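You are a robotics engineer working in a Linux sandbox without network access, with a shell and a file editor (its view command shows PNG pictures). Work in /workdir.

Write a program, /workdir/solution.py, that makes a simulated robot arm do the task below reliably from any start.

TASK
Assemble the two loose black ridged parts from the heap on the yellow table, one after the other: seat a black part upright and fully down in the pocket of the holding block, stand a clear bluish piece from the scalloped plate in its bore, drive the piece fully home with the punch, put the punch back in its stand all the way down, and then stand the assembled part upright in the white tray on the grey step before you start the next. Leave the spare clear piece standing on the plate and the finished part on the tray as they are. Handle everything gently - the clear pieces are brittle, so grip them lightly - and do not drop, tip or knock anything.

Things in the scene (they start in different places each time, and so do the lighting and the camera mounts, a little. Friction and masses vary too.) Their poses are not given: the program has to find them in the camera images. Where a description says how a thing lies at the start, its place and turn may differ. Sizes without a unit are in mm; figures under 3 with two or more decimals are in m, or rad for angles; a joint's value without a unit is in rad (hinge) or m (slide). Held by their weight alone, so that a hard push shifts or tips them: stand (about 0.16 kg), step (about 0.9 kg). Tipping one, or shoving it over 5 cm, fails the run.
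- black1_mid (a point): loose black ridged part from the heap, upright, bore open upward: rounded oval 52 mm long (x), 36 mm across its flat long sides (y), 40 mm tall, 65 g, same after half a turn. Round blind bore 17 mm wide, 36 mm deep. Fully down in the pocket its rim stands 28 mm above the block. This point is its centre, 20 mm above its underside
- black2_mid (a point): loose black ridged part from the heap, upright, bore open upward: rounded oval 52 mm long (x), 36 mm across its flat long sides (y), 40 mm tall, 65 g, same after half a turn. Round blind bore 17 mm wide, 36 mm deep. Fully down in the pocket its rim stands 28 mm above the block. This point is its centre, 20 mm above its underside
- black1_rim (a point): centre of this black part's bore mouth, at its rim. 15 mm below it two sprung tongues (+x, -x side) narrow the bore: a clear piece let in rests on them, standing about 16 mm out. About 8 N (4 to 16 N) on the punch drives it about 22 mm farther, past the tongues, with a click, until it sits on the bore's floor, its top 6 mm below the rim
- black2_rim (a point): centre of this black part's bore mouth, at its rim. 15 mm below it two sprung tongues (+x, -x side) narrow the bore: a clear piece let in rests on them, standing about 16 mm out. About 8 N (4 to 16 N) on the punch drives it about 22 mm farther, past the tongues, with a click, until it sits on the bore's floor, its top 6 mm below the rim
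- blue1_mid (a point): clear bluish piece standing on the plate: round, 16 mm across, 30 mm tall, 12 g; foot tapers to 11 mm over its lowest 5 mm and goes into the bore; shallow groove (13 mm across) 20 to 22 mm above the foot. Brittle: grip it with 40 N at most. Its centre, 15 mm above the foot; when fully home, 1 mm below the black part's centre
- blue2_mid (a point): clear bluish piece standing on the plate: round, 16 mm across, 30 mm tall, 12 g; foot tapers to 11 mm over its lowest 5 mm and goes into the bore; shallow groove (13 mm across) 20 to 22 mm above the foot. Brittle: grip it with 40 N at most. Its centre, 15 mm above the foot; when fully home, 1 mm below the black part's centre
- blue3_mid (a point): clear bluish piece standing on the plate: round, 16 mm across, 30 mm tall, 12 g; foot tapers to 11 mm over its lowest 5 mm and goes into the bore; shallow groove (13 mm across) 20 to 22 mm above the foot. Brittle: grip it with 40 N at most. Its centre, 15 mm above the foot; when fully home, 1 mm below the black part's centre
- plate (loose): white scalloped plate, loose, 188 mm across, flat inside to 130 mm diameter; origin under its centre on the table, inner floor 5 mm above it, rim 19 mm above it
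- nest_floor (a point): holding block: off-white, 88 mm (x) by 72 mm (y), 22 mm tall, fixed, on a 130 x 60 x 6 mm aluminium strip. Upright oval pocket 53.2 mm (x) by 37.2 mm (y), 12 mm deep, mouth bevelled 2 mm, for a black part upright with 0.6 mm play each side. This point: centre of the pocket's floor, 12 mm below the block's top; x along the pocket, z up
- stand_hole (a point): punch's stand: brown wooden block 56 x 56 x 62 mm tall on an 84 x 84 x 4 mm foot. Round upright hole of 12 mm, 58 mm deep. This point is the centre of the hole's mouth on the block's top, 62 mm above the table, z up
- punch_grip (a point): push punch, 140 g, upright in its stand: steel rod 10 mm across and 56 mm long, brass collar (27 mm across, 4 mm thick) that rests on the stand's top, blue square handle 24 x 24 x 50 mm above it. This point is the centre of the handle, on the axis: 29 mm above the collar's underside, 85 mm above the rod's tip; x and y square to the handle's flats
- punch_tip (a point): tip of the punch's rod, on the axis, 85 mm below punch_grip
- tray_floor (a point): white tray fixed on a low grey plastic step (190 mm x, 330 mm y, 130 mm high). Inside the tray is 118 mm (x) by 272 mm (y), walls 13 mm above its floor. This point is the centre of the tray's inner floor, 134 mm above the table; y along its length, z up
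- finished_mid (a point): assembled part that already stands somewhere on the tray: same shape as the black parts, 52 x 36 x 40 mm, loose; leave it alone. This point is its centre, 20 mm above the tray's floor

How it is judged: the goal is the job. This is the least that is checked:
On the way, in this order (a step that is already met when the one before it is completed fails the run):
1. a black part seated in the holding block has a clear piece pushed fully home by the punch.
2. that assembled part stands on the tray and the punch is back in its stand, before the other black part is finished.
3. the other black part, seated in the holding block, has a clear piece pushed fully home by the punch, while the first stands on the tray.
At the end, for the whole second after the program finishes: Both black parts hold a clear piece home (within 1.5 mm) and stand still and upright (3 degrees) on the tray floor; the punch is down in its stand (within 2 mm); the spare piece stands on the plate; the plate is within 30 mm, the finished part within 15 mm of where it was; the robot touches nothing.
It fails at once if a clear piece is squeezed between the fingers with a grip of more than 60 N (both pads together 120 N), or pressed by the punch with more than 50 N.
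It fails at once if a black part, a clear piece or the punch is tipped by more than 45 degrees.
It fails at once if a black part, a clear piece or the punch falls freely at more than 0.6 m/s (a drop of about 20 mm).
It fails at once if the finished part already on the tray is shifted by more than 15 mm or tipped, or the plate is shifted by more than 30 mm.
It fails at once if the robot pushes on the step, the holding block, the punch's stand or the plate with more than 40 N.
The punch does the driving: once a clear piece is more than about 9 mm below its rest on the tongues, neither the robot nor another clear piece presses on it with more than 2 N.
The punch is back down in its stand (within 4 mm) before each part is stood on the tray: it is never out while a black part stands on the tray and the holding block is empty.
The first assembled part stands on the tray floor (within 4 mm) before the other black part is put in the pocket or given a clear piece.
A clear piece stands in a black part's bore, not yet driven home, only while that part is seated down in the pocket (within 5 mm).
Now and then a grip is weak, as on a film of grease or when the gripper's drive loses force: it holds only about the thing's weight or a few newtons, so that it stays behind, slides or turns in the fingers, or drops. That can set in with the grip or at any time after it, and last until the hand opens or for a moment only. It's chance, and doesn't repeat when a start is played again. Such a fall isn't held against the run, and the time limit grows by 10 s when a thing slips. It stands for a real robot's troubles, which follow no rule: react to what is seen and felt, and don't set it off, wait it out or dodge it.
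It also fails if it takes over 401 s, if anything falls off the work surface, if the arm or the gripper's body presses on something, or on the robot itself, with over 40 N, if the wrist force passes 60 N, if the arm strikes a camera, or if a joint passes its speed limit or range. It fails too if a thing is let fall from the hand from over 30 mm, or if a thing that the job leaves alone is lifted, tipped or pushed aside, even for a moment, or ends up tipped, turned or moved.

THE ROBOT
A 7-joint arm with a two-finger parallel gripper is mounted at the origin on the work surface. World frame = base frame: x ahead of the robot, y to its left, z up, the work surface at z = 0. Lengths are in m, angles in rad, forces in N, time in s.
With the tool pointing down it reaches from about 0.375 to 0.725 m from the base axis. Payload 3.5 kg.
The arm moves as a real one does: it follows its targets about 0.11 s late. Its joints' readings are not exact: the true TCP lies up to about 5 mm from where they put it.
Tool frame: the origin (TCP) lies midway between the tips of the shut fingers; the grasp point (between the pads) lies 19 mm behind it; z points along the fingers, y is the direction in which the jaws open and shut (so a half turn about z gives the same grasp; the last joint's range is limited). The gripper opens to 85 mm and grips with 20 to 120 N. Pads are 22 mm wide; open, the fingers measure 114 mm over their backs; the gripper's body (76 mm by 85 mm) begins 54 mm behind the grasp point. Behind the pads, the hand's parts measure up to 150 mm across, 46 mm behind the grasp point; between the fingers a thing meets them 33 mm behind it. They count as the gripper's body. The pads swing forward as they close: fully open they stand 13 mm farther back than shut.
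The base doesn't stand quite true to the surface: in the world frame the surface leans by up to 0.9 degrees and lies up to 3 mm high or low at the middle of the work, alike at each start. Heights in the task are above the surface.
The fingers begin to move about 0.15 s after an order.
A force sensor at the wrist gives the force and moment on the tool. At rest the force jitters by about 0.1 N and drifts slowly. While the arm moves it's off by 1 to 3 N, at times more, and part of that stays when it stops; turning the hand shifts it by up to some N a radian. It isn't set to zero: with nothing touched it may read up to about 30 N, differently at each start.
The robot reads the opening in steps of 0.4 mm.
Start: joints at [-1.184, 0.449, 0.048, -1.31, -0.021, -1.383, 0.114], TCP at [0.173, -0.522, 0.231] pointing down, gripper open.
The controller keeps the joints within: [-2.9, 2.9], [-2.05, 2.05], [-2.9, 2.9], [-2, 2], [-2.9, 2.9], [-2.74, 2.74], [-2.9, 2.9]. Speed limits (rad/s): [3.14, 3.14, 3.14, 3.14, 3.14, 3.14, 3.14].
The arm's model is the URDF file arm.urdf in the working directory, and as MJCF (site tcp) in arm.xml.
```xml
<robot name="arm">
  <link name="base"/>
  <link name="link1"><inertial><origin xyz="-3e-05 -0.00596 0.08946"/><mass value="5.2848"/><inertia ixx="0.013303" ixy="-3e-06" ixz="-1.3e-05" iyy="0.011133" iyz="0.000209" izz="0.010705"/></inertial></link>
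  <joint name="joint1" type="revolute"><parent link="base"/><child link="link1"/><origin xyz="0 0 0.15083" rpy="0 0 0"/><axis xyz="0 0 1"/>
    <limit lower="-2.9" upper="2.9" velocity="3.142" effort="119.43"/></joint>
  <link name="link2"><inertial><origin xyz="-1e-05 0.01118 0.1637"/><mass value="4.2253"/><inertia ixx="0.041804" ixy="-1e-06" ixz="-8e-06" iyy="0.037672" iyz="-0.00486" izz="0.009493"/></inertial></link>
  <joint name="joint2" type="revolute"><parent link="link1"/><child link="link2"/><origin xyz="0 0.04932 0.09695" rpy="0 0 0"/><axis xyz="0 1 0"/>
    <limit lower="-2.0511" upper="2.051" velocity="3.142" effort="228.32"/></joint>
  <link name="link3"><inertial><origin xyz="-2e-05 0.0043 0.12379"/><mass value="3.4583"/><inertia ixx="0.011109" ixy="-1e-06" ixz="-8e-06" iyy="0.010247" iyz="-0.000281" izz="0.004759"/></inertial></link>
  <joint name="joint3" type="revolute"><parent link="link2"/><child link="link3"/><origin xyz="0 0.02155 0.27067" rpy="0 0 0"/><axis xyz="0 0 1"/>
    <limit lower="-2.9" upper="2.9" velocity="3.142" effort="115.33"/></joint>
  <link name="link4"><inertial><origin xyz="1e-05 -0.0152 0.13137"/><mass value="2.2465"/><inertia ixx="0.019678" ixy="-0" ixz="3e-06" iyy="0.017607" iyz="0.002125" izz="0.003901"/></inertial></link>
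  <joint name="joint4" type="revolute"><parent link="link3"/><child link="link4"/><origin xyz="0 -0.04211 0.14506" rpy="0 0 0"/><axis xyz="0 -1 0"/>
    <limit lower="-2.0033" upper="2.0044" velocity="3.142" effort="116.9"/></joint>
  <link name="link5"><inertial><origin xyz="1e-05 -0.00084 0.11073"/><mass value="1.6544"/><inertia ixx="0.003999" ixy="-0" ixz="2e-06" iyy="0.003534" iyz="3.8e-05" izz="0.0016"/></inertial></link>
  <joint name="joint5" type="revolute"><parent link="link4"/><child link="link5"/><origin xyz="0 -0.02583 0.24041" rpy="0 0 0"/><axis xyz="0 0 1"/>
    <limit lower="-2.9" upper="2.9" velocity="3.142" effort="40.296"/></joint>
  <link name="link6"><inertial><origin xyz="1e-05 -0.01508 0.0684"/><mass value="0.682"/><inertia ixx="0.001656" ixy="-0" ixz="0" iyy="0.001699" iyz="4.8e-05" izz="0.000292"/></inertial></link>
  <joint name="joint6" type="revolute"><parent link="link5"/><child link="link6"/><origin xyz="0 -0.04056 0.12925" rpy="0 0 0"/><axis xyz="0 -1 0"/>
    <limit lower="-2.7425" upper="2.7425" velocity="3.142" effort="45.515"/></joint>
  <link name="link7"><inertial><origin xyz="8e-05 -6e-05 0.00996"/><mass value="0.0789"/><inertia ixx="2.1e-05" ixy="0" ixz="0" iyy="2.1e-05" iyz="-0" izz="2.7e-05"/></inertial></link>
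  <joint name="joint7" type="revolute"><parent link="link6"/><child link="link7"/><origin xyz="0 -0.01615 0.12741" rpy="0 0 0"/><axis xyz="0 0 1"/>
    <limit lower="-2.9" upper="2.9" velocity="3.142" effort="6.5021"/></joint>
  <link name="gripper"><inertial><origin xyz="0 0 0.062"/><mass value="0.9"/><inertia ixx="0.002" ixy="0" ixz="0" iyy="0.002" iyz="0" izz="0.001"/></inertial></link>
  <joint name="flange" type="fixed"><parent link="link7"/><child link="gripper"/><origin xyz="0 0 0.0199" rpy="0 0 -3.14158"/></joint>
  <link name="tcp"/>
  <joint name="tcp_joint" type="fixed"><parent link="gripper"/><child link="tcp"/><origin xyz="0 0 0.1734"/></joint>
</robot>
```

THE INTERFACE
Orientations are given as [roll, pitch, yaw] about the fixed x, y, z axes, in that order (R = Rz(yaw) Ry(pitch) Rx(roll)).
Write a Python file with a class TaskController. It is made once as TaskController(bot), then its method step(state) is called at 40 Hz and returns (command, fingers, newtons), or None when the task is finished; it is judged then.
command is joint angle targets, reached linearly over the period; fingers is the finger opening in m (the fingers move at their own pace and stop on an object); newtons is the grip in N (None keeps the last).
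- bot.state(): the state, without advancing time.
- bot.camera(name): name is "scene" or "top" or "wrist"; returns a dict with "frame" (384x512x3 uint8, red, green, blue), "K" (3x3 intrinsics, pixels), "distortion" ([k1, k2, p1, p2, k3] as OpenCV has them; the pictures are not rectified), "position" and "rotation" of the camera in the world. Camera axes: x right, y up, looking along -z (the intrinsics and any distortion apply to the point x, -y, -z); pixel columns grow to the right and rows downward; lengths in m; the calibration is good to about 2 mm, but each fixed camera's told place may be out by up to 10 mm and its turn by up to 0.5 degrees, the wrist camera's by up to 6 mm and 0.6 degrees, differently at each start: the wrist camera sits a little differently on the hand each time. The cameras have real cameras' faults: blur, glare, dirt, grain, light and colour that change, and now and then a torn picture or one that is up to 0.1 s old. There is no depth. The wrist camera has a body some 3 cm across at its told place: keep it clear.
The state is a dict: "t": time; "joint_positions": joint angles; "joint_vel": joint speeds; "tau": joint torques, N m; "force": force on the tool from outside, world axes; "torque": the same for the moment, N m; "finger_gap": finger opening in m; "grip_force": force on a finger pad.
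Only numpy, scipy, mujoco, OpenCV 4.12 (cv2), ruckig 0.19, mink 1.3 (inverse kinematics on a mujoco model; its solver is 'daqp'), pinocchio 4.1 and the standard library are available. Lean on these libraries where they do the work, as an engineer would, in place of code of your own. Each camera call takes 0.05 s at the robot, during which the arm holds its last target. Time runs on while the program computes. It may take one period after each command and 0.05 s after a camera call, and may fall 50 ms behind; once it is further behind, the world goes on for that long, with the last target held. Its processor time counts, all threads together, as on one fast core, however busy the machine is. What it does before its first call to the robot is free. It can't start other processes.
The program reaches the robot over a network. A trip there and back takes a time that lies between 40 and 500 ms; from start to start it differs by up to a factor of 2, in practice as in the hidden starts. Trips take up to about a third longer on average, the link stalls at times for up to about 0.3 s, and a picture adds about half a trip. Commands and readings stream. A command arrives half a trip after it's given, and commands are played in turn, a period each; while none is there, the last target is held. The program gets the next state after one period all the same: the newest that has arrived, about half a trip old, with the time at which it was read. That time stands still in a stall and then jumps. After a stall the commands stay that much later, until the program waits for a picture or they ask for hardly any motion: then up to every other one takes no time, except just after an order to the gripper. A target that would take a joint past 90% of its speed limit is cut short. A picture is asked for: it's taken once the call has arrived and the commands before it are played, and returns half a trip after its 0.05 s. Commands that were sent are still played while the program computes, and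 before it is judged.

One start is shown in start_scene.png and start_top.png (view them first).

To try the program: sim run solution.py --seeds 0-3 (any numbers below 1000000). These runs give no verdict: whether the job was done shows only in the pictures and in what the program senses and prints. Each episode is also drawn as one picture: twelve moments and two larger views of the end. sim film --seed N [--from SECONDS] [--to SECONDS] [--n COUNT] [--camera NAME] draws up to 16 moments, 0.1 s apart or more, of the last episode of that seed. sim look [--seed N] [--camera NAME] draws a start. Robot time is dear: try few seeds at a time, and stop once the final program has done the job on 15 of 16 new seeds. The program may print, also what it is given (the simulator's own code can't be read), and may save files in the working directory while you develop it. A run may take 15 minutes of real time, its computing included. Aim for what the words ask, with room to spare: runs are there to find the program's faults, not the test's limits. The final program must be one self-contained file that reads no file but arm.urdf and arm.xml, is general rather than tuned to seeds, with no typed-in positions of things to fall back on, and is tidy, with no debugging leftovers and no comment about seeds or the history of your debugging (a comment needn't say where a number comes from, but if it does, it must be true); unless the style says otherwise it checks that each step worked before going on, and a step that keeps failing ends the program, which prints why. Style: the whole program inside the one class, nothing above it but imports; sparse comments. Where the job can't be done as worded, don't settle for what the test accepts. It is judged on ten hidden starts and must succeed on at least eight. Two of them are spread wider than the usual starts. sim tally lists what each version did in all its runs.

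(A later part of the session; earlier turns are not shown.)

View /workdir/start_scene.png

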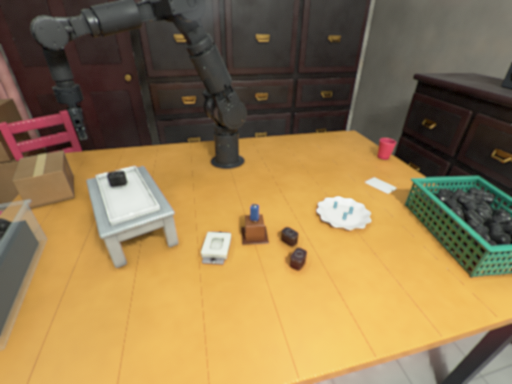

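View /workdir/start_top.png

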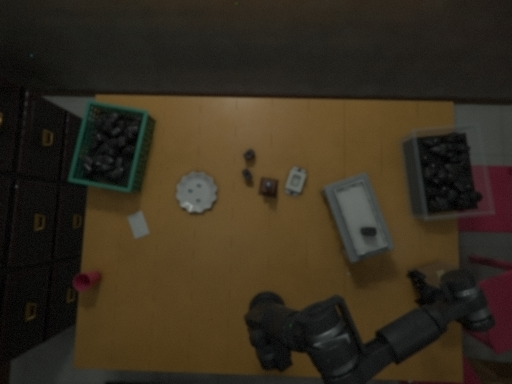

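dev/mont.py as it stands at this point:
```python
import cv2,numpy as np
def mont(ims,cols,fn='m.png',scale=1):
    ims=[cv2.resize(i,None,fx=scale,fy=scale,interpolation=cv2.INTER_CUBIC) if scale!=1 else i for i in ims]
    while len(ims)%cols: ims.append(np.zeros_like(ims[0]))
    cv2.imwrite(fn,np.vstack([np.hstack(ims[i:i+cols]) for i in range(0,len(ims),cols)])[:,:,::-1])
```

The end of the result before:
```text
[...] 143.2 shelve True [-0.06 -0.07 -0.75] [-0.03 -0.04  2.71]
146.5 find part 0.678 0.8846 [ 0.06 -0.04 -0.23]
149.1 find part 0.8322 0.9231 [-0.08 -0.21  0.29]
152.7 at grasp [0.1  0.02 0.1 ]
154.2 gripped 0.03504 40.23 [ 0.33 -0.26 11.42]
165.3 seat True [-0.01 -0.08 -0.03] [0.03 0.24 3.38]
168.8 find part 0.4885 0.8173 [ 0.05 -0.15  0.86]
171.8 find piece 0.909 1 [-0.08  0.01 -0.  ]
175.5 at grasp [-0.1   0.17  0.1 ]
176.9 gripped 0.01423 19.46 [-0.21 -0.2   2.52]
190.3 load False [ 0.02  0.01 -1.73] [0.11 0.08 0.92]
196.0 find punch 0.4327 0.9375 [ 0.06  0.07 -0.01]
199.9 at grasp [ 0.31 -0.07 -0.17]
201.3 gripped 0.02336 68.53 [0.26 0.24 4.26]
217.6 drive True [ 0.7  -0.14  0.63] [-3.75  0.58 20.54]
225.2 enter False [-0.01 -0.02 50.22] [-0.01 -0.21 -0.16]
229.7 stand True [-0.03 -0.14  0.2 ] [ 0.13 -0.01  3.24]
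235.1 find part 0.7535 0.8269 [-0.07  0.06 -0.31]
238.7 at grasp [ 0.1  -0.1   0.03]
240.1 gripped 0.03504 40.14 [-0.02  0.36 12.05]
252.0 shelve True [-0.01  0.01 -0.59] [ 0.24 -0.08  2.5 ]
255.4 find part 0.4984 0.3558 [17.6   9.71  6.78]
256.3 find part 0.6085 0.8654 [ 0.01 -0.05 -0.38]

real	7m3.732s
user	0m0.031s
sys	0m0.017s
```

View /workdir/pics/film_12_2.png

```bash
cd /workdir/dev; cat > show.py <<'E'
import sys,pickle,os
from mont import *
def load(id):
    if os.path.exists(f'/workdir/data/r_{id}.pkl'): return pickle.load(open(f'/workdir/data/r_{id}.pkl','rb'))
    f=open(f'/workdir/data/r_{id}.pics','rb');P=[];L=[]
    try:
        while 1: p,l=pickle.load(f);P.append(p);L+=l
    except EOFError: pass
    return np.array(L),P
def plot(L,t0,t1,w=1500,h=260):
    S=L[(L[:,0]>=t0)&(L[:,0]<=t1)]; ims=[]
    for ys,name in (([S[:,3]*1e3,S[:,7]*1e3],'z cmd,meas'),([(S[:,7]-S[:,3])*1e3],'lead'),(list((S[:,8:11]-S[:,17:20]).T),'F'),([S[:,11]*1e3,S[:,12],S[:,13]*1e3],'gap,grip,cmd')):
        im=np.full((h,w,3),255,np.uint8); lo,hi=min(y.min() for y in ys),max(y.max() for y in ys)+1e-6
        if name=='lead': lo,hi=max(lo,-4),min(hi,5)
        for v in np.linspace(lo,hi,6):
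            yy=int(h-10-(v-lo)/(hi-lo)*(h-25)); cv2.line(im,(0,yy),(w,yy),(220,220,220)); cv2.putText(im,'%.1f'%v,(0,yy),0,.45,(0,0,0))
        for t in range(int(t0)+1,int(t1)+1):
            x=int((t-t0)/(t1-t0)*w); cv2.line(im,(x,0),(x,h),(235,235,235)); cv2.putText(im,str(t),(x,h-1),0,.4,(0,0,0))
        for y,c in zip(ys,((255,0,0),(0,160,0),(0,0,255))):
            cv2.polylines(im,[np.c_[(S[:,0]-t0)/(t1-t0)*w,np.clip(h-10-(y-lo)/(hi-lo)*(h-25),-5,h+5)].astype(np.int32)],False,c)
        cv2.putText(im,name,(80,14),0,.5,(0,0,0)); ims.append(im)
    mont(ims,1,'/workdir/p.png')
if __name__=='__main__':
    L,P=load(sys.argv[1]); t0,t1=map(float,sys.argv[2:4])
    ims=[]
    for p in P:
        if t0<=p['t']<=t1:
            im=p['frame'].copy(); cv2.putText(im,'%.1f %s'%(p['t'],p['held']),(5,18),0,.6,(0,255,0),2); ims.append(im)
    if ims: mont(ims,4,'/workdir/m.png')
    if len(sys.argv)>4: t0,t1=map(float,sys.argv[4:6])
    plot(L,t0,t1)
E
python show.py 3241 44 148 97 123
```

View /workdir/m.png

View /workdir/p.png

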